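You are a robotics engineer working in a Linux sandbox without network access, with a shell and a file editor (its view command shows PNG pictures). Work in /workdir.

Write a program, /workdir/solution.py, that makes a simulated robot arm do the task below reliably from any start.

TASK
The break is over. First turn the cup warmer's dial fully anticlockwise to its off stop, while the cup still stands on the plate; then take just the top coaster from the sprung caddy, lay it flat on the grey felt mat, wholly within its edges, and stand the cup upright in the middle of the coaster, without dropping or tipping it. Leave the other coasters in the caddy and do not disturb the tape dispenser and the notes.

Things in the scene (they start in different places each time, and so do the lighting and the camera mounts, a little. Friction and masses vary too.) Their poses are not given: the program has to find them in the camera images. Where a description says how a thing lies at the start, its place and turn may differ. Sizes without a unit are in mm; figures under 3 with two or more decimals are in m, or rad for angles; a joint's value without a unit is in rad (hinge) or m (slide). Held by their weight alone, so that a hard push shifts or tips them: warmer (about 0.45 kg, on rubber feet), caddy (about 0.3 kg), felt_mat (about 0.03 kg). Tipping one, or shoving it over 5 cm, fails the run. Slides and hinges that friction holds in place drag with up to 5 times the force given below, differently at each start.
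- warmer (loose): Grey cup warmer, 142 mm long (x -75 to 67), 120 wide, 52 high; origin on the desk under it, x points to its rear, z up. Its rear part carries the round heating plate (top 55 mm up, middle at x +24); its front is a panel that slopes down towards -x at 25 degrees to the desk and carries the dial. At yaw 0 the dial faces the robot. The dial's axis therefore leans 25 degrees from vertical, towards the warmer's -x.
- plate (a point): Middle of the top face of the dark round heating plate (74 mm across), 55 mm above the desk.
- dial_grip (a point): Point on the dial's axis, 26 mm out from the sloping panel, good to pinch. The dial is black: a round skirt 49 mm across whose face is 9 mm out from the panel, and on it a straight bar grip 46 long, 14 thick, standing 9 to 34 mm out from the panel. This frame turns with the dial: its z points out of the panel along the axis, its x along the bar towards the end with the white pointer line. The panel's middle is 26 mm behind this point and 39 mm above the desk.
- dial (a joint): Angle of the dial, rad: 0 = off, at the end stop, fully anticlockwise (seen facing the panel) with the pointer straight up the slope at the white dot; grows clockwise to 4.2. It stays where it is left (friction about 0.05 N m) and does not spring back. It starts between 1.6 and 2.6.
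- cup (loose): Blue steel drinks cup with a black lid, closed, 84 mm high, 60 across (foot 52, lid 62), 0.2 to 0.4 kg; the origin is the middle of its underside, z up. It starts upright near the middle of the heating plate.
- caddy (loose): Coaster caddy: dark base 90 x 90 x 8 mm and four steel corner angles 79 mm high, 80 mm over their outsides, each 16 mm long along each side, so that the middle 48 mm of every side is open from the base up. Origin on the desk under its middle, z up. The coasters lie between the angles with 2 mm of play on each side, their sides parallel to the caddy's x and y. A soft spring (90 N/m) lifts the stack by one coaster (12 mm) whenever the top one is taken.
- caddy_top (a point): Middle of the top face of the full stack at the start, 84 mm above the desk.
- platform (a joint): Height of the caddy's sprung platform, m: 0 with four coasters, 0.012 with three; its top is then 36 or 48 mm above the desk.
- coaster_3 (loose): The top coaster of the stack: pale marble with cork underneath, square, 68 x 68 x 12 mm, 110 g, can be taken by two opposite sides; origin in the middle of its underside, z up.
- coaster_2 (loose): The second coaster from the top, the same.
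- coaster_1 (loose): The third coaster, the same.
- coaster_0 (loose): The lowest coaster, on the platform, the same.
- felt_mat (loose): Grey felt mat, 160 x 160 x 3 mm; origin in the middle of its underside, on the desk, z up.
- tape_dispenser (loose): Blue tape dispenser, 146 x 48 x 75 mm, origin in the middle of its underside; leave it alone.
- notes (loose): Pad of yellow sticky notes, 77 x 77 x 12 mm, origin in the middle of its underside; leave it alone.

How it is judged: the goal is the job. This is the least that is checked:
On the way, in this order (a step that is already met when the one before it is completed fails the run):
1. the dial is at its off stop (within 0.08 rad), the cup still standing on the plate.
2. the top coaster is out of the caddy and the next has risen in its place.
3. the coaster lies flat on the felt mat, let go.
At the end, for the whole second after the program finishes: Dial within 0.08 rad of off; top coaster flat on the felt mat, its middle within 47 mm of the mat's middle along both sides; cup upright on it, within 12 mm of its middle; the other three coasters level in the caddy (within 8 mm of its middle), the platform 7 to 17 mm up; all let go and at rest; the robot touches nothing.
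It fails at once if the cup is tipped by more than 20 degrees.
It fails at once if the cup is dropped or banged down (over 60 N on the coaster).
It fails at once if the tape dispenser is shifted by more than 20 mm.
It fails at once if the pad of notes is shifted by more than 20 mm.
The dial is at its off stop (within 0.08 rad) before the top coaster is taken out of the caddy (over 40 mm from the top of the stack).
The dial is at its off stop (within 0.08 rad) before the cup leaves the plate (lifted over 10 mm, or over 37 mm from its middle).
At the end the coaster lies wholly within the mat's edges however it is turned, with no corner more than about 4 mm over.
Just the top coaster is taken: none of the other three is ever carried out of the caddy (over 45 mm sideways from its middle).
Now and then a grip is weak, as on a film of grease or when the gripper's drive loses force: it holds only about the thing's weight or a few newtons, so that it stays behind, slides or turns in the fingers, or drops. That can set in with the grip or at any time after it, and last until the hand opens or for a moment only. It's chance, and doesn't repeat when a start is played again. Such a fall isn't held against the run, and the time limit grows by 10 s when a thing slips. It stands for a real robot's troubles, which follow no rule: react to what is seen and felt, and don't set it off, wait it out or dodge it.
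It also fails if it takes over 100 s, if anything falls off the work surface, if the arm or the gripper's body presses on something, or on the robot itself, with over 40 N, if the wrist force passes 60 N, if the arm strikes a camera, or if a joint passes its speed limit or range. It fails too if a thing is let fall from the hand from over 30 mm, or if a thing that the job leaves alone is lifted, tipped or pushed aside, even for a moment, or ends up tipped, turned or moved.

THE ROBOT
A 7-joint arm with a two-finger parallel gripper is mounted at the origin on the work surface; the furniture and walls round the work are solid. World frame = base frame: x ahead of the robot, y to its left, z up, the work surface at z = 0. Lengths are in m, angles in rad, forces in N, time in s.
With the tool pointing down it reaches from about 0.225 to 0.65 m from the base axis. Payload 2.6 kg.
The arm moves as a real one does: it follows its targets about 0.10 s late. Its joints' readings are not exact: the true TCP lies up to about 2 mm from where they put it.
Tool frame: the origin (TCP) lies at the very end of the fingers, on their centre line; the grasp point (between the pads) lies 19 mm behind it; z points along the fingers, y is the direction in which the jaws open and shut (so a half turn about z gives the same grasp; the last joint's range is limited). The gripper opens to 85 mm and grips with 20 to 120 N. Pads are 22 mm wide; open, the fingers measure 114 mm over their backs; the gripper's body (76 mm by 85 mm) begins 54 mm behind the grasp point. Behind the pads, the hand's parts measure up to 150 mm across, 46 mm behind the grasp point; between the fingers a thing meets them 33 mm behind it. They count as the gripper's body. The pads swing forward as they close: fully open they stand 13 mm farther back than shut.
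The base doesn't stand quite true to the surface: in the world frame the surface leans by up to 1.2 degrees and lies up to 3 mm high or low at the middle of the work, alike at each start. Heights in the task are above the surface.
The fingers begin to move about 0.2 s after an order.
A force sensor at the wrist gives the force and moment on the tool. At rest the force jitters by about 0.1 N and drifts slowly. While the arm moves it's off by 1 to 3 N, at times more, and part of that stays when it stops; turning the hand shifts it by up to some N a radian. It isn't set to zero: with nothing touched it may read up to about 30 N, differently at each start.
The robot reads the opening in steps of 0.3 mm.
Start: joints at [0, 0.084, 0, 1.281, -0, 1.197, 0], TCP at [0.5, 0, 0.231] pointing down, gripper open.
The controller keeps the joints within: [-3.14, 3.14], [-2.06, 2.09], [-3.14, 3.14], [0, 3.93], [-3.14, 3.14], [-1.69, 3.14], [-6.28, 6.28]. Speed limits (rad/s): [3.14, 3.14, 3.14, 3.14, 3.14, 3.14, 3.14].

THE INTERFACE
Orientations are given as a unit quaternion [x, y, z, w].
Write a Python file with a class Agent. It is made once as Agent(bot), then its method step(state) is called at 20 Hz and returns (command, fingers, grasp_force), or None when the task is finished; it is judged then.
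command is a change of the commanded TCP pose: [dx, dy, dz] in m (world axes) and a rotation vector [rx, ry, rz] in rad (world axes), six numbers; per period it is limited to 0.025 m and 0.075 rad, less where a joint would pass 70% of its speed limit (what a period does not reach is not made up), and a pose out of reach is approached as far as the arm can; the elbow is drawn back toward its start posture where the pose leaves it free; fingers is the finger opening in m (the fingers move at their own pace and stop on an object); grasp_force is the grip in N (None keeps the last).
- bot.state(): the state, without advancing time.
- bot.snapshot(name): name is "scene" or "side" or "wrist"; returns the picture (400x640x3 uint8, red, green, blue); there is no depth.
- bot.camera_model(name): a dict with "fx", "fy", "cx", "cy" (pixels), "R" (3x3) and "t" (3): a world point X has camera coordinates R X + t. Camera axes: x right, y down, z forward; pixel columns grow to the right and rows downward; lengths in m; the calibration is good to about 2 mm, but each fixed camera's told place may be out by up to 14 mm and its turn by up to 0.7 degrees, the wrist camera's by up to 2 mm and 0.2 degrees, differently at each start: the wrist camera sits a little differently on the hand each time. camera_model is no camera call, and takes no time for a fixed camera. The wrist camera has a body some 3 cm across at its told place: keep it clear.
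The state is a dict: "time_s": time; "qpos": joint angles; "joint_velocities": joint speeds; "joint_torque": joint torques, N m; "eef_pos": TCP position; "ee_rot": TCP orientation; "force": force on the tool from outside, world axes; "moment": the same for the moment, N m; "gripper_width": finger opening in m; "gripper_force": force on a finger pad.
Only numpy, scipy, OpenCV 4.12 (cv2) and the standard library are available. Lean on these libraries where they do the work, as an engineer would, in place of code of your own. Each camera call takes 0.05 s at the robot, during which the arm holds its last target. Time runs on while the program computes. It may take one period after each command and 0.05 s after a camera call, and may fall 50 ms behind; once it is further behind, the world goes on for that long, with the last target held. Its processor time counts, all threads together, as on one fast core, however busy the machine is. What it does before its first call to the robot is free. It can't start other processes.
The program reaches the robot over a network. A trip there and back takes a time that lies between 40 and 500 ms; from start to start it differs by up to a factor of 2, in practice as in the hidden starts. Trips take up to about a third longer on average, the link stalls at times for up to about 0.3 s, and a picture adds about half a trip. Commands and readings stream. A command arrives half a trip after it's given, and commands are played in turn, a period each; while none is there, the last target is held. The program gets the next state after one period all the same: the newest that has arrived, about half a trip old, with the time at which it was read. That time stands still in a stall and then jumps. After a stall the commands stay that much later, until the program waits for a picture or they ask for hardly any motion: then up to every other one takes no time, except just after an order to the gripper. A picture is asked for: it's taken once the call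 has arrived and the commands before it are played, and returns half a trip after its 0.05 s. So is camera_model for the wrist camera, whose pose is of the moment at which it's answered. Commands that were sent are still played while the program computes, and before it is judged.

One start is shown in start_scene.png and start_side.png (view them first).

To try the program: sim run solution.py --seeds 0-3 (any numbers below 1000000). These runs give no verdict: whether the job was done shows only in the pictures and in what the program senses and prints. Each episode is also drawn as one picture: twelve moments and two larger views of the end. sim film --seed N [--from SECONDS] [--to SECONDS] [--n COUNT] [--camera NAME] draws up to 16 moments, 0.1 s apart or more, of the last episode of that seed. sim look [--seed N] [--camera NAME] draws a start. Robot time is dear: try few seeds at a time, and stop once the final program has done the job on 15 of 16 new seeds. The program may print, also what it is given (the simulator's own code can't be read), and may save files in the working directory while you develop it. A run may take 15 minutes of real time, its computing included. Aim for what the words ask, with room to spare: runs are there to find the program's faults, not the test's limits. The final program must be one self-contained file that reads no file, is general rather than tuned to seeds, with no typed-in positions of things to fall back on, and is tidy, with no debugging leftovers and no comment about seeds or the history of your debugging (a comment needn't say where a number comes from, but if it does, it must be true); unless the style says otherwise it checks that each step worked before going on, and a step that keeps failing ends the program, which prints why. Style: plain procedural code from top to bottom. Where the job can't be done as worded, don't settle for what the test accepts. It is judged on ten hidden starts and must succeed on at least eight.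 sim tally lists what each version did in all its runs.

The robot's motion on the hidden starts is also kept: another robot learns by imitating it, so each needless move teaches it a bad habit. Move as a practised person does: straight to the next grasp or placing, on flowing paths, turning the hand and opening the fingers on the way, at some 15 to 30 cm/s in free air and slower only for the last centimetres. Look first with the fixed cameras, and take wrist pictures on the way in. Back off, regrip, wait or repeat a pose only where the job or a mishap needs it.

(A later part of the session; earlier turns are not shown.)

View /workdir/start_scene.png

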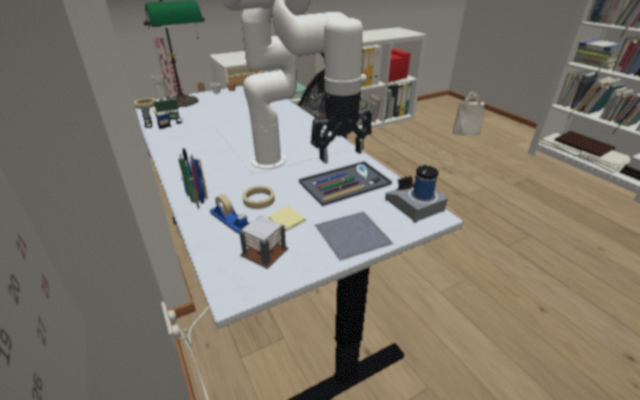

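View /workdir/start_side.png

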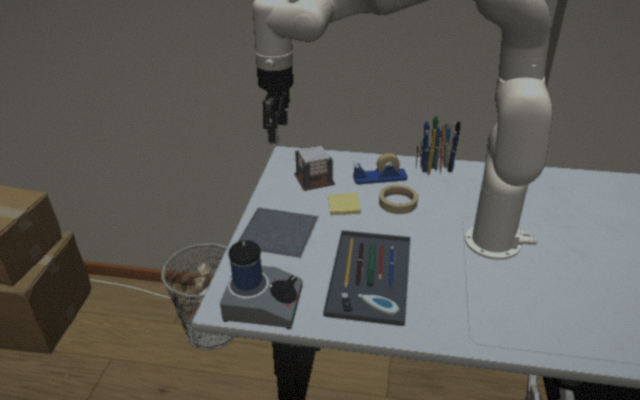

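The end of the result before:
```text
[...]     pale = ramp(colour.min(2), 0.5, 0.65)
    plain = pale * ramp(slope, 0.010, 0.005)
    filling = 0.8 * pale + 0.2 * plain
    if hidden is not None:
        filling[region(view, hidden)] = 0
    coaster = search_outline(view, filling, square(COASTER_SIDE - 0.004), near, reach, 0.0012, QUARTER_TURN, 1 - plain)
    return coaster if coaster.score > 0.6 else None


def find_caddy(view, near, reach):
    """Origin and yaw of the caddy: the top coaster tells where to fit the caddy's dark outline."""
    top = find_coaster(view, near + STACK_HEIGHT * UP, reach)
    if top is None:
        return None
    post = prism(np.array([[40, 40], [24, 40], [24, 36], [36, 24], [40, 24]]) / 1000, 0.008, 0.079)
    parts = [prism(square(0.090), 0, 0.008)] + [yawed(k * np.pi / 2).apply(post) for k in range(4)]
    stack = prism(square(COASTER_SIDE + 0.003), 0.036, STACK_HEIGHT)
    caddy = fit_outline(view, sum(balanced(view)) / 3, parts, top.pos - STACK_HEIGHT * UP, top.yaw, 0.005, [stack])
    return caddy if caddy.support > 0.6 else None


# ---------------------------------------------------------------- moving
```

```bash
cd /workdir && sim run solution.py --seeds 300-307 2>&1 | tail -80
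```

```bash
cd /workdir && cat solution.py; cat dev/ends.py
```

```text
seed 300: ran (23.35 s, 0.29 s of it while the program computed)
  peaks (forces smoothed over 0.04 s; joint_speed as a share of its limit): {'wrist_N': 10.84, 'joint_speed': 0.41}
  printed:
    Done: the dial is off and the cup stands on the coaster on the mat.
seed 301: ran (22.19 s, 0.36 s of it while the program computed)
  peaks (forces smoothed over 0.04 s; joint_speed as a share of its limit): {'wrist_N': 12.96, 'joint_speed': 0.56}
  printed:
    Done: the dial is off and the cup stands on the coaster on the mat.
seed 302: ran (24.02 s, 0.29 s of it while the program computed)
  peaks (forces smoothed over 0.04 s; joint_speed as a share of its limit): {'wrist_N': 12.34, 'joint_speed': 0.7}
  printed:
    Done: the dial is off and the cup stands on the coaster on the mat.
seed 303: ran (22.84 s, 0.3 s of it while the program computed)
  peaks (forces smoothed over 0.04 s; joint_speed as a share of its limit): {'wrist_N': 20.53, 'joint_speed': 0.39}
  printed:
    Done: the dial is off and the cup stands on the coaster on the mat.
seed 304: ran (23.93 s, 0.28 s of it while the program computed)
  peaks (forces smoothed over 0.04 s; joint_speed as a share of its limit): {'wrist_N': 9.48, 'joint_speed': 0.57}
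  printed:
    Done: the dial is off and the cup stands on the coaster on the mat.
seed 305: ran (23.91 s, 0.34 s of it while the program computed)
  peaks (forces smoothed over 0.04 s; joint_speed as a share of its limit): {'wrist_N': 14.3, 'joint_speed': 0.6}
  printed:
    Done: the dial is off and the cup stands on the coaster on the mat.
seed 306: ran (22.31 s, 0.28 s of it while the program computed)
  peaks (forces smoothed over 0.04 s; joint_speed as a share of its limit): {'wrist_N': 12.51, 'joint_speed': 0.57}
  printed:
    Done: the dial is off and the cup stands on the coaster on the mat.
seed 307: ran (24.22 s, 0.29 s of it while the program computed)
  peaks (forces smoothed over 0.04 s; joint_speed as a share of its limit): {'wrist_N': 11.83, 'joint_speed': 0.43}
  printed:
    Done: the dial is off and the cup stands on the coaster on the mat.
seed 300 drawn, picture: /workdir/pics/film_55_300.png
seed 301 drawn, picture: /workdir/pics/film_55_301.png
seed 302 drawn, picture: /workdir/pics/film_55_302.png
seed 303 drawn, picture: /workdir/pics/film_55_303.png
seed 304 drawn, picture: /workdir/pics/film_55_304.png
seed 305 drawn, picture: /workdir/pics/film_55_305.png
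seed 306 drawn, picture: /workdir/pics/film_55_306.png
seed 307 drawn, picture: /workdir/pics/film_55_307.png
8 run
```

```text
"""Turn the cup warmer off, lay the top coaster on the felt mat and stand the cup on it.

The fixed cameras tell roughly where things are, and a wrist picture on the way in tells exactly.
The job is one generator, do_job, that yields a command per period. Lengths are in m, angles in rad.
"""
from types import SimpleNamespace

import cv2
import numpy as np
from scipy import ndimage
from scipy.interpolate import BSpline
from scipy.optimize import least_squares
from scipy.spatial.transform import Rotation as Rot

PERIOD = 0.05
SPEED, TURN_SPEED, ACCELERATION = 0.27, 1.4, 0.9
# Speed limits near the end of a path: the distances left, and the speeds there.
NO_LANDING = ([0], [SPEED])
LANDING = ([0, 0.06], [0.02, SPEED])
DIAL_LANDING = ([0, 0.03, 0.08], [0.025, 0.07, SPEED])
CUP_LANDING = ([0, 0.008, 0.035, 0.1], [0.02, 0.045, 0.055, SPEED])
TRIES = 4

UP = np.array([0.0, 0.0, 1.0])
HAND_DOWN = Rot.from_quat([1, 0, 0, 0])
OPEN = 0.085
# Middles of the bright facets at the back of the open pads, in the tool frame.
PAD_FACETS = np.array([[0.009, -0.0468, -0.0505], [0.009, 0.0459, -0.0505]])

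PANEL_LEAN, PANEL_HEIGHT, PANEL_TO_PLATE, PLATE_HEIGHT = np.radians(25), 0.039, 0.071, 0.055
RED_DOT_ANGLES = 0.7 * np.arange(1, 7)
RED_DOT_RADIUS, WHITE_DOT_RADIUS, DOT_HEIGHT, POINTER_HEIGHT = 0.0334, 0.0285, 0.002, 0.034
BAR_WIDTH, DIAL_OPENING, DIAL_TIP_HEIGHT, DIAL_FORCE, DIAL_OFF = 0.014, 0.036, 0.018, 50, 0.04
COASTER_SIDE, COASTER_HEIGHT, STACK_HEIGHT, COASTER_BITE, COASTER_FORCE = 0.068, 0.012, 0.084, 0.008, 30
CUP_HEIGHT, LID_WIDTH, CUP_BITE, CUP_FORCE = 0.084, 0.062, 0.030, 25
MAT_SIDE, MAT_HEIGHT = 0.160, 0.003


class GiveUp(Exception):
    """A step keeps failing."""


# ---------------------------------------------------------------- geometry

def ring(radius, angles, z=0.0):
    return np.stack([radius * np.cos(angles), radius * np.sin(angles), np.full(np.shape(angles), z)], -1)


def circle(diameter, z=0.0):
    return ring(diameter / 2, np.arange(36) * np.pi / 18, z)


def square(side, z=0.0):
    return ring(side / np.sqrt(2), np.pi / 4 + np.pi / 2 * np.arange(4), z)


def prism(corners, low, high):
    return np.array([[x, y, z] for x, y, *_ in corners for z in (low, high)])


def yawed(angle):
    return Rot.from_rotvec(angle * UP)


def panel_frame(yaw):
    """The dial's panel: x up the slope, z along the dial's axis."""
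    return Rot.from_euler("ZY", [yaw, -PANEL_LEAN])


def flat_distance(a, b):
    return np.linalg.norm((a - b)[..., :2], axis=-1)


def at_height(point, z):
    return np.r_[point[:2], z]


def ramp(value, zero, one):
    return np.clip((value - zero) / (one - zero), 0, 1)


def tip_setback(opening):
    """How far the fingertips stand behind the TCP: they swing on a link, 13 mm back when fully open."""
    return 0.0572 - np.sqrt(0.0575 ** 2 - (opening / 2 - 0.0055) ** 2)


# ---------------------------------------------------------------- pictures

def make_view(image, model):
    K = np.array([[model["fx"], 0, model["cx"] - 0.5], [0, model["fy"], model["cy"] - 0.5], [0, 0, 1]])
    return SimpleNamespace(image=image, K=K, R=np.array(model["R"]), t=np.array(model["t"]))


def project(view, points):
    p = (points @ view.R.T + view.t) @ view.K.T
    return p[..., :2] / p[..., 2:]


def sample(layer, pixels):
    pixels = pixels.astype(np.float32)
    return cv2.remap(layer, pixels[..., 0], pixels[..., 1], cv2.INTER_LINEAR, borderMode=cv2.BORDER_REPLICATE)


def plan_view(view, layer, middle, cell, half, axes=np.eye(3)):
    """Resample a picture on a plane, half cells each way from middle; rows run along x, columns along y."""
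    corner = middle - half * cell * (axes[:, 0] + axes[:, 1])
    H = view.K @ np.column_stack([view.R @ axes[:, 1] * cell, view.R @ axes[:, 0] * cell, view.R @ corner + view.t])
    return cv2.warpPerspective(layer, H, (2 * half + 1,) * 2, flags=cv2.INTER_LINEAR | cv2.WARP_INVERSE_MAP)


def region(view, points):
    """Mask of the convex hull of some points."""
    mask = np.zeros(view.image.shape[:2], np.uint8)
    return cv2.fillConvexPoly(mask, cv2.convexHull(project(view, points).round().astype(np.int32)), 1) > 0


def balanced(view):
    """Red, green and blue, scaled so that the darkest parts are near 0 and the white desk is 1."""
    pixels = view.image[::4, ::4].reshape(-1, 3).astype(np.float32)
    black = 0.8 * np.percentile(pixels.max(1), 1)
    white = np.median(pixels[pixels.min(1) > 0.82 * np.percentile(pixels.min(1), 95)], axis=0)
    return cv2.split(((view.image - black) / (white - black)).astype(np.float32))


def search_outline(view, filling, outline, near, reach, cell, yaws, border=None):
    """The pose near a point at which a level outline best holds filling and is ringed by border; 1 is a full score."""
    half, span = int(np.linalg.norm(outline[:, :2], axis=1).max() / cell) + 5, int(reach / cell)
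    layers = np.dstack([filling, 1 - filling if border is None else border]).astype(np.float32)
    plan = plan_view(view, layers, near, cell, span + half)
    best = SimpleNamespace(score=-np.inf)
    for yaw in yaws:
        inside = np.zeros((2 * half + 1,) * 2, np.float32)
        corners = (yawed(yaw).apply(outline)[:, 1::-1] / cell + half) * 16
        cv2.fillConvexPoly(inside, corners.round().astype(np.int32), 1, cv2.LINE_8, 4)
        band = cv2.dilate(inside, cv2.getStructuringElement(cv2.MORPH_ELLIPSE, (5, 5))) - inside
        score = cv2.matchTemplate(plan, np.dstack([3 * inside / inside.sum(), band / band.sum()]), cv2.TM_CCORR) - 3
        peak = np.unravel_index(score.argmax(), score.shape)
        if score[peak] > best.score:
            best = SimpleNamespace(pos=near + cell * np.r_[np.array(peak) - span, 0], yaw=yaw, score=score[peak])
    return best


def silhouette(view, parts, screens):
    """Points on the joint outline of convex parts that no screen hides, and the outward normals in the picture."""
    hulls = [part[cv2.convexHull(project(view, part).astype(np.float32), returnPoints=False)[:, 0]]
             for part in parts + screens]
    polygons = [project(view, hull).astype(np.float32) for hull in hulls]
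    points, normals = [], []
    for hull, polygon in zip(hulls[:len(parts)], polygons):
        for a, b, side in zip(hull, np.roll(hull, -1, 0), np.roll(polygon, -1, 0) - polygon):
            length = np.linalg.norm(side)
            count = int(length / 4)
            for point in a + np.outer((np.arange(count) + 0.5) / max(count, 1), b - a):
                u, v = project(view, point)
                in_picture = 5 < u < view.image.shape[1] - 5 and 5 < v < view.image.shape[0] - 5
                if in_picture and all(p is polygon or cv2.pointPolygonTest(p, (u, v), True) < -2 for p in polygons):
                    points.append(point)
                    normals.append([side[1] / length, -side[0] / length])
    return np.array(points), np.array(normals)


def fit_outline(view, layer, parts, pos, yaw, height_doubt, screens=()):
    """Refine the pose of a thing that is darker in layer than its surroundings; support is the share that fits."""
    x = start = np.r_[pos, yaw]
    doubt = np.array([0.05, 0.05, height_doubt, 0.3])
    for reach in (11, 6, 4, 2.5):
        turn = yawed(x[3])
        points, outward = silhouette(view, *([turn.apply(p) + x[:3] for p in group] for group in (parts, screens)))
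        if len(points) < 20:
            return SimpleNamespace(pos=pos, yaw=yaw, support=0)
        pixels, points = project(view, points), turn.inv().apply(points - x[:3])
        offsets = np.arange(-reach - 1, reach + 1.1, 0.25)
        rays = pixels[:, None] + offsets[:, None] * outward[:, None]
        profile = np.mean([sample(layer, rays + k * outward[:, None, ::-1] * [1, -1]) for k in (-1, 0, 1)], axis=0)
        rise = 4 * ndimage.gaussian_filter1d(profile, 2.5, axis=1, order=1)
        nearest = (np.minimum(rise, 0.03) + 0.1 * rise - 0.015 * np.abs(offsets) / reach).argmax(1)
        rise *= np.abs(offsets - offsets[nearest, None]) < 1.1
        shift = offsets[rise.argmax(1)]
        found = (rise.max(1) > 0.015) & (np.abs(shift) <= reach)

        def misfit(x):
            return ((project(view, yawed(x[3]).apply(points) + x[:3]) - pixels) * outward).sum(1) - shift

        x = least_squares(lambda x: np.r_[misfit(x) * found, 0.5 * (x - start) / doubt], x, x_scale=doubt,
                          loss="soft_l1" if reach > 4 else "cauchy", f_scale=0.7, max_nfev=10).x
    return SimpleNamespace(pos=x[:3], yaw=x[3], support=np.mean(found & (np.abs(misfit(x)) < 1.2)))


# ---------------------------------------------------------------- finding things

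QUARTER_TURN = np.arange(-np.pi / 4, np.pi / 4, 0.06)
NEARBY_YAWS = np.arange(-0.3, 0.31, 0.04)


def find_cup_and_caddy(views, mat):
    """Rough places on the desk, where both fixed cameras see the things' colours at the right heights."""
    middle, cell, half = np.array([0.42, 0.0, 0.0]), 0.005, 100
    cup_score = caddy_score = 1
    for view in views:
        red, green, blue = balanced(view)
        # Most of the camera's mounting error shows as a shift of the mat.
        felt = ramp(green, 0.92, 0.8) * ramp(green, 0.25, 0.4)
        shift = search_outline(view, felt, square(MAT_SIDE), mat.pos, 0.05, 0.003, [mat.yaw]).pos - mat.pos
        total = red + green + blue + 0.15
        bluish = ramp((blue - red) / total, 0.05, 0.13)
        dark = ramp(np.maximum(red, blue), 0.55, 0.35) * (1 - bluish)
        brown = ramp((red - green) / total, 0.07, 0.12) * ramp((green - blue) / total, 0, 0.02) * ramp(red, 0.8, 0.7)
        pale = ramp(green, 0.55, 0.75)

        def share(layer, z, width):
            return cv2.blur(plan_view(view, layer, middle + shift + z * UP, cell, half), (int(width / cell),) * 2)

        cup = share(bluish, PLATE_HEIGHT + 0.037, 0.046) * share(dark, PLATE_HEIGHT + CUP_HEIGHT, 0.046)
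        caddy = share(brown, 0.008, 0.096) * share(dark, 0.04, 0.096) * share(pale, STACK_HEIGHT, 0.056)
        cup_score = cup_score * (cv2.GaussianBlur(cup, (0, 0), 3) + 1e-2)
        caddy_score = caddy_score * (cv2.GaussianBlur(caddy, (0, 0), 3) + 1e-3)
    return [middle + cell * np.r_[np.array(np.unravel_index(score.argmax(), score.shape)) - half, 0]
            for score in (cup_score, caddy_score)]


def mount_error(view):
    """How far the wrist camera sits from its told place, by the open pads. view is in the tool frame."""
    grey = cv2.cvtColor(view.image, cv2.COLOR_RGB2GRAY).astype(np.float32)
    seen = []
    for u, v in project(view, PAD_FACETS).round().astype(int):
        patch = grey[v - 18:v + 19, u - 20:u + 21]
        core = cv2.blur(patch, (7, 7))[9:-9, 9:-9]
        row, column = np.unravel_index(core.argmax(), core.shape)
        labels, _ = ndimage.label(patch > 0.72 * core.max())
        facet = labels == labels[row + 9, column + 9]
        if not 80 < facet.sum() < 260:
            return np.zeros(3)
        seen.append(np.array(ndimage.center_of_mass(facet))[::-1] + [u - 20, v - 18])
    error = least_squares(lambda e: (project(view, PAD_FACETS - e) - seen).ravel(), np.zeros(3), x_scale=1e-3).x
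    return error if np.abs(error).max() < 0.004 else np.zeros(3)


def find_mat(view, near, reach):
    """Middle of the mat's top and its yaw."""
    red, green, blue = balanced(view)
    grey = (red + green + blue) / 3
    smooth = cv2.blur(grey, (5, 5))
    weave = cv2.blur(np.minimum(np.abs(cv2.blur(grey, (2, 2)) - smooth), 0.03), (5, 5))
    tint = np.abs(cv2.blur(red - blue, (5, 5)))
    felt = ramp(smooth, 0.25, 0.35) * ramp(smooth, 0.92, 0.85) * ramp(tint, 0.15, 0.1) * ramp(weave, 0.003, 0.006)
    rough = search_outline(view, felt, square(MAT_SIDE), near, reach, 0.004, QUARTER_TURN)
    mat = fit_outline(view, grey, [square(MAT_SIDE)], rough.pos, rough.yaw, 0.005)
    return mat if mat.support > 0.6 else None


def find_dial(view, near, yaws):
    """Middle of the panel, yaw of the warmer and angle of the dial, from the dots and the pointer line."""
    image = view.image.astype(np.float32)
    red = np.clip(image[..., 0] - 1.5 * np.maximum(image[..., 1], image[..., 2]), 0, None)
    count, labels, stats, _ = cv2.connectedComponentsWithStats((red > 20).astype(np.uint8))
    small = [i for i in range(1, count) if 3 <= stats[i, cv2.CC_STAT_AREA] <= 250]
    spots = np.array(ndimage.center_of_mass(red, labels, small)).reshape(-1, 2)[:, ::-1]
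    spots = spots[np.linalg.norm(spots - project(view, near), axis=1) < 170]
    if len(spots) < 3:
        return None
    grey = cv2.cvtColor(image, cv2.COLOR_RGB2GRAY)
    bright = cv2.GaussianBlur(cv2.morphologyEx(grey, cv2.MORPH_TOPHAT, np.ones((13, 13))), (0, 0), 1.5)
    dots = np.vstack([ring(RED_DOT_RADIUS, -RED_DOT_ANGLES, DOT_HEIGHT), [WHITE_DOT_RADIUS, 0, DOT_HEIGHT]])

    def dot_pixels(x):
        return project(view, panel_frame(x[3]).apply(dots) + x[:3])

    # Try every spot as every red dot; the white dot tells which way round the ring lies.
    best = (-1, None, None)
    for yaw in yaws:
        pixels = dot_pixels(np.r_[near, yaw])
        trials = pixels + (spots[:, None] - pixels[:-1]).reshape(-1, 1, 2)
        gaps = np.linalg.norm(trials[:, :-1, None] - spots, axis=3)
        score = ramp(gaps.min(2), 8, 0).sum(1) + ramp(sample(bright, trials[:, -1:])[:, 0], 0, 40)
        if score.max() > best[0]:
            best = (score.max(), yaw, gaps[score.argmax()])
    _, yaw, gaps = best
    seen = np.flatnonzero(gaps.min(1) < 7)
    if len(seen) < 3:
        return None
    pose, matches = np.r_[near, yaw], spots[gaps.argmin(1)[seen]]
    for loss in ("soft_l1", "cauchy"):
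        fit = least_squares(lambda x: (dot_pixels(x)[seen] - matches).ravel(), pose, loss=loss, f_scale=0.3,
                            x_scale=[1e-3, 1e-3, 1e-3, 0.02])
        pose = fit.x
    middle, yaw = pose[:3], pose[3]

    # The pointer is the spoke on top of the bar that is brighter than both its flanks.
    cell, half, frame = 0.0003, 75, panel_frame(yaw)
    top = plan_view(view, grey, middle + frame.apply(POINTER_HEIGHT * UP), cell, half, frame.as_matrix())
    angles = np.arange(-0.6, 4.4, 0.03)
    radii = np.linspace(0.010, 0.020, 11)[:, None, None] / cell
    spokes = half + radii * np.column_stack([-np.sin(angles), np.cos(angles)])
    flank = 0.004 / cell * np.column_stack([np.cos(angles), np.sin(angles)])
    contrast = (sample(top, spokes) - np.maximum(sample(top, spokes + flank), sample(top, spokes - flank))).mean(0)
    if np.median(np.abs(fit.fun)) > 0.8 or contrast.max() < 40:
        return None
    angle = np.average(angles, weights=np.clip(contrast - 0.6 * contrast.max(), 0, None))
    return SimpleNamespace(pos=middle, yaw=yaw, angle=angle)


def find_lid(view, guesses, reach):
    """Middle of the top of the upright cup, near one of the guesses: a black disc with blue beneath it."""
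    red, _, blue = balanced(view)
    level = np.maximum(red, blue)
    bluish = cv2.blur((blue - red) / (np.abs(blue + red) + 0.1), (3, 3))
    shape = np.vstack([circle(LID_WIDTH - 0.002), circle(LID_WIDTH, -0.010)])
< truncated lines 308-479 >
...    if not held:
            break
    return False


def let_go(robot, opening, clear=None):
    """Open the fingers and wait until they are seen to be clear of the thing."""
    clear = min(clear or robot.state["gripper_width"] + 0.003, opening - 0.002)
    robot.fingers = opening
    for _ in range(40):
        yield from hold(robot, 1)
        if robot.state["gripper_width"] > clear:
            return
    raise GiveUp("the fingers do not open")


def ease_off(robot):
    """Take back what has been ordered below the hand's present height, but for a light pressure."""
    ahead = robot.state["eef_pos"][2] - 0.0015 - robot.pos[2]
    return command(robot, robot.pos + np.clip(ahead, 0, 0.02) * UP, robot.rot)


def carry(robot, points, width, landing):
    """Carry the held thing along a path that ends where it should touch down, and feel for that.

    Returns None when it is down, or else the TCP's place when the thing was last felt between the fingers.
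    """
    loads, last_held, target = [], np.array(robot.state["eef_pos"]), points[-1]

    def lost_or_down(support=5):
        if not holding(robot, width):
            return True
        loads.append(robot.state["force"][2])
        if robot.state["gripper_force"] > 0:
            last_held[:] = robot.state["eef_pos"]
        arriving = flat_distance(robot.state["eef_pos"], target) < 0.01 and len(loads) > 20
        return arriving and loads[-1] - np.median(loads[-35:]) > support

    path = [*points[:-1], target - 0.0005 * UP]
    while not (yield from glide(robot, path, landing=landing, stop=lost_or_down)):
        yield ease_off(robot)
        if not holding(robot, width):
            return last_held
        # An early touch counts only if the force is still there at rest.
        yield from hold(robot, 8)
        if lost_or_down(2.5):
            break
        path = path[-1:]
    for _ in range(60):
        if lost_or_down(2.5) or robot.pos[2] < target[2] - 0.006:
            break
        arrived = robot.state["eef_pos"][2] < robot.pos[2] + 0.0005
        yield command(robot, robot.pos - 0.0015 * arrived * UP, robot.rot)
    yield ease_off(robot)
    return None if holding(robot, width) else last_held


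def hand_yaw(robot):
    x, y, _ = robot.rot.apply([1, 0, 0])
    return np.arctan2(y, x)


def grasp_rotation(robot, thing, obstacles):
    """The hand pointing down and square to a thing, with the least turn that keeps the fingers off the obstacles."""
    now = hand_yaw(robot)
    turns = (thing.yaw - now + np.pi / 2 * np.arange(2) + np.pi / 2) % np.pi - np.pi / 2

    def cost(turn):
        fingers = thing.pos + yawed(now + turn).apply([[0, 0.06, 0], [0, -0.06, 0]])
        return abs(turn) + 100 * sum(max(0, radius - flat_distance(fingers, pos).min()) for pos, radius in obstacles)

    return yawed(now + min(turns, key=cost)) * HAND_DOWN


# ---------------------------------------------------------------- the job

def survey(robot):
    """Look at the desk from the start pose and trim the wrist camera's mount."""
    bot = robot.bot
    fixed = [make_view(bot.snapshot(name), bot.camera_model(name)) for name in ("scene", "side")]
    wrist = make_view(bot.snapshot("wrist"), bot.camera_model("wrist"))
    robot.camera = SimpleNamespace(image=wrist.image, K=wrist.K, R=wrist.R @ robot.rot.as_matrix(),
                                   t=wrist.t + wrist.R @ robot.pos)
    shift = robot.camera.R @ mount_error(robot.camera)
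    robot.camera.t, wrist.t = robot.camera.t - shift, wrist.t - shift
    mat = find_mat(wrist, at_height(robot.pos, MAT_HEIGHT), 0.2)
    if mat is None:
        raise GiveUp("the felt mat is not to be seen")
    return *find_cup_and_caddy(fixed, mat), mat


def look_at_warmer(robot, cup):
    """Go to where the dial and the cup are both in view, winding the hand up clockwise on the way."""
    panel, near = panel_frame(0), cup + [-PANEL_TO_PLATE, 0, PANEL_HEIGHT]
    robot.fingers = DIAL_OPENING
    for wind in (1.2, 1.9):
        lookout = near + panel.apply(0.12 * UP)
        yield from glide(robot, [at_height(lookout, (robot.pos[2] + lookout[2]) / 2), lookout],
                         panel * yawed(-wind) * HAND_DOWN)
        view = yield from look(robot)
        dial = find_dial(view, near, np.arange(-1.2, 1.2, 0.06))
        if dial is not None:
            lid = dial.pos + yawed(dial.yaw).apply([PANEL_TO_PLATE, 0, PLATE_HEIGHT + CUP_HEIGHT - PANEL_HEIGHT])
            lid = find_lid(view, [lid], 0.025)
            if lid is not None:
                return dial, lid.pos
    raise GiveUp("the dial and the cup are not to be seen")


def wind_down(robot, dial):
    """Turn the gripped dial to its stop. Returns its pose as seen there, or None if it is not seen to be off."""
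    axis = panel_frame(dial.yaw).apply(UP)
    # A stiff dial drags the warmer round with it: press on its feet a little, and turn on by what is left.
    yield command(robot, robot.pos - 0.0012 * axis, robot.rot)
    for _ in range(TRIES):
        yield from glide(robot, [robot.pos], Rot.from_rotvec((dial.angle + 0.015) * axis) * robot.rot)
        dial = find_dial((yield from look(robot)), dial.pos, dial.yaw + NEARBY_YAWS)
        if dial is None or dial.angle < DIAL_OFF:
            return dial
        if not holding(robot, BAR_WIDTH):
            break
    return None


def turn_dial_off(robot, dial):
    """Returns the dial's pose once it is off and let go."""
    for _ in range(TRIES):
        panel = panel_frame(dial.yaw)
        axis = panel.apply(UP)
        target = dial.pos + DIAL_TIP_HEIGHT * axis
        if (yield from reach_in(robot, [target + 0.055 * axis, target + 0.03 * axis, target],
                                panel * yawed(-dial.angle) * HAND_DOWN, (0, 0.65), DIAL_LANDING)):
            # The wrist is nearly straight here, and the controller may not have kept up.
            yield from settle(robot)
            if (yield from grip(robot, BAR_WIDTH, DIAL_FORCE)):
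                off = yield from wind_down(robot, dial)
                yield from let_go(robot, DIAL_OPENING)
                if off is not None:
                    return off
        robot.fingers = DIAL_OPENING
        print("The dial is not seen to be off; looking again.")
        yield from glide(robot, [dial.pos + 0.095 * axis])
        dial = find_dial((yield from look(robot)), dial.pos, dial.yaw + NEARBY_YAWS)
        if dial is None:
            raise GiveUp("the dial is lost from view")
        if dial.angle < DIAL_OFF:
            return dial
    raise GiveUp("the dial does not go to its off stop")


def look_at_caddy(robot, dial, near):
    """Draw the hand out along the dial's axis and swing over to the caddy."""
    axis = panel_frame(dial.yaw).apply(UP)
    lookout = near + (STACK_HEIGHT + 0.055) * UP
    clear = dial.pos + 0.15 * axis
    robot.fingers = OPEN
    yield from glide(robot, [(robot.pos + clear) / 2, clear, at_height(lookout, clear[2] - 0.01), lookout],
                     yawed(dial.yaw / 2) * HAND_DOWN, turning=(0.1, 1))
    for reach in (0.045, 0.08):
        caddy = find_caddy((yield from look(robot)), near, reach)
        if caddy is not None:
            return caddy
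        yield from glide(robot, [robot.pos + 0.04 * UP])
    raise GiveUp("the caddy is not to be seen")


def inside_mat(points, mat, margin):
    return np.abs(yawed(-mat.yaw).apply(points - mat.pos)[..., :2]).max() < MAT_SIDE / 2 - margin


def well_on_mat(coaster, mat):
    return coaster is not None and inside_mat(yawed(coaster.yaw).apply(square(COASTER_SIDE)) + coaster.pos, mat, 0.008)


def look_down_on(robot, place, height):
    """Rise with the fingers opening, and look down on a place."""
    robot.fingers = OPEN
    lookout = at_height(place, max(height, robot.pos[2] + 0.01))
    yield from glide(robot, [at_height(robot.pos, lookout[2]), lookout])
    return (yield from look(robot))


def look_again(robot, turn):
    """Turn the hand so that the camera sees the same place from another side."""
    yield from glide(robot, [robot.pos], yawed(turn) * robot.rot)
    return (yield from look(robot))


def top_of_stack(caddy):
    return SimpleNamespace(pos=caddy.pos + STACK_HEIGHT * UP, yaw=caddy.yaw)


def seek_coaster(robot, place, caddy, mat):
    """Find the coaster that was last held at place: in the caddy, askew on top of it, or on the desk or the mat."""
    view = yield from look_down_on(robot, place, 0.16)
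    from_caddy = flat_distance(place, caddy.pos)
    if from_caddy < 0.05:
        seated = top_of_stack(caddy)
        top = find_coaster(view, seated.pos + 0.003 * UP, 0.045)
        if top is not None and flat_distance(top.pos, seated.pos) > 0.0045:
            top.pos[2] += 0.003
            return top
        # Lost farther out, it has fallen off, and the one in the caddy is the next.
        if top is not None and from_caddy < 0.015:
            return seated
    stack = yawed(caddy.yaw).apply(prism(square(0.080), 0, STACK_HEIGHT)) + caddy.pos
    share = from_caddy / flat_distance(caddy.pos, mat.pos)
    on_desk = np.interp(share, [0, 1], [caddy.pos[2], mat.pos[2] - MAT_HEIGHT]) + COASTER_HEIGHT
    for turn in (0, 1.4, -2.8):
        if turn:
            view = yield from look_again(robot, turn)
        coaster = find_coaster(view, at_height(place, on_desk + MAT_HEIGHT / 2), 0.11, stack)
        if coaster is not None:
            coaster.pos[2] = mat.pos[2] + COASTER_HEIGHT if inside_mat(coaster.pos, mat, 0) else on_desk + 0.001
            return coaster
    raise GiveUp("the fallen coaster is not to be found lying flat")


def lay_coaster(robot, caddy, mat, obstacles):
    """Returns the middle of the coaster's top where it lies on the mat, with the open fingers beside it."""
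    below_top = (COASTER_BITE + tip_setback(COASTER_SIDE)) * UP
    laid = mat.pos + COASTER_HEIGHT * UP
    coaster = top_of_stack(caddy)
    for _ in range(TRIES):
        place, on_caddy = coaster.pos, coaster.pos[2] > laid[2] + 0.03
        if on_caddy:
            rot, heights, turning = grasp_rotation(robot, coaster, []), [0.025, 0], (0, 0.65)
        else:
            rot, heights, turning = grasp_rotation(robot, coaster, obstacles), [0.13, 0.07], (0, 0.35)
        reached = yield from reach_in(robot, [*(place + z * UP for z in heights), place - below_top], rot, turning)
        if reached and (yield from grip(robot, COASTER_SIDE, COASTER_FORCE)):
            # Straight up, and unless the mat is close by, at a height that clears the caddy and the tape dispenser.
            target = laid - below_top
            far = on_caddy or flat_distance(place, laid) > 0.1
            lifted = at_height(robot.pos, max(robot.pos[2] + 0.03, target[2] + 0.095 * far))
            path = [(robot.pos + lifted) / 2, lifted, at_height(target, lifted[2]), target + 0.02 * UP, target]
            place = yield from carry(robot, path, COASTER_SIDE, LANDING)
            if place is None:
                yield from let_go(robot, OPEN)
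                coaster, place = find_coaster((yield from look(robot, 0)), laid, 0.02), laid
                if well_on_mat(coaster, mat):
                    return coaster.pos
        print("The coaster is not where it should be; looking for it.")
        coaster = yield from seek_coaster(robot, place, caddy, mat)
        if well_on_mat(coaster, mat):
            return coaster.pos
    raise GiveUp("the coaster does not get onto the mat")


def stand_cup(robot, lid, coaster, obstacles):
    """Fetch the cup by its lid, stand it on the coaster and lift the hand clear."""
    below_top = (CUP_BITE + tip_setback(LID_WIDTH)) * UP
    stood, on_plate, rot = coaster + CUP_HEIGHT * UP, lid, robot.rot
    robot.fingers = OPEN
    for _ in range(TRIES):
        place, above = lid, lid + 0.025 * UP
        path = [at_height(robot.pos, max(above[2], robot.pos[2])), above, lid - 0.005 * UP, lid - below_top]
        if (yield from reach_in(robot, path, rot, (0, 0.4))) and (yield from grip(robot, LID_WIDTH, CUP_FORCE)):
            # Straight up until fingers that have slid off the cup would be clear of its lid.
            target = stood - below_top
            clear = robot.pos + (CUP_BITE + 0.005) * UP
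            lifted = at_height(clear, max(clear[2] + 0.008, target[2] + 0.035))
            path = [clear - 0.008 * UP, lifted, at_height(target, lifted[2]), target + 0.025 * UP, target]
            place = yield from carry(robot, path, LID_WIDTH, CUP_LANDING)
            if place is None:
                yield from let_go(robot, OPEN)
                place = stood
        by_warmer = flat_distance(place, on_plate) < 0.12
        view = yield from look_down_on(robot, place, (on_plate if by_warmer else stood)[2] + 0.035)
        heights = [on_plate[2]] * int(by_warmer) + [stood[2], stood[2] - COASTER_HEIGHT]
        guesses = [at_height(place, z) for z in heights]
        cup = find_lid(view, guesses[:1], 0.02) or find_lid(view, guesses, 0.07)
        if cup is None:
            cup = find_lid((yield from look_again(robot, 1.4)), guesses, 0.09)
        if cup is None:
            raise GiveUp("the cup is not to be found standing upright")
        lid = cup.pos
        if flat_distance(lid, stood) < 0.008 and abs(lid[2] - stood[2]) < 0.009:
            return
        print("The cup is not in the middle of the coaster; fetching it again.")
        cup.yaw = hand_yaw(robot)
        rot = grasp_rotation(robot, cup, obstacles if lid[2] < on_plate[2] - 0.02 else [])
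    raise GiveUp("the cup does not get onto the coaster")


def do_job(robot):
    robot.pos, robot.rot = measured_pose(robot)
    rough_cup, rough_caddy, mat = survey(robot)

    before, lid = yield from look_at_warmer(robot, rough_cup)
    dial = yield from turn_dial_off(robot, before)
    # The cup has gone along with any small shift of the warmer.
    lid = at_height(dial.pos + yawed(dial.yaw - before.yaw).apply(lid - before.pos), lid[2])

    caddy = yield from look_at_caddy(robot, dial, rough_caddy)
    # Middles of the warmer and the caddy, and how far from them the fingers keep when they fetch a fallen thing.
    obstacles = [(dial.pos + yawed(dial.yaw).apply([0.043, 0, 0]), 0.11), (caddy.pos, 0.085)]
    coaster = yield from lay_coaster(robot, caddy, mat, obstacles)

    yield from stand_cup(robot, lid, coaster, obstacles)
    print("Done: the dial is off and the cup stands on the coaster on the mat.")


class Agent:
    def __init__(self, bot):
        self.robot = SimpleNamespace(bot=bot, fingers=OPEN, force=COASTER_FORCE)
        self.job = do_job(self.robot)

    def step(self, state):
        self.robot.state = state
        try:
            return next(self.job, None)
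        except GiveUp as reason:
            print("Stopped:", reason)
            return None
import cv2,sys,numpy as np
ims=[cv2.resize(cv2.imread(f)[675:],None,fx=.8,fy=.8,interpolation=cv2.INTER_AREA) for f in sys.argv[1:]]
cv2.imwrite('pics/a.png',np.vstack([np.hstack(ims[i:i+2]) for i in range(0,len(ims),2)]))
```

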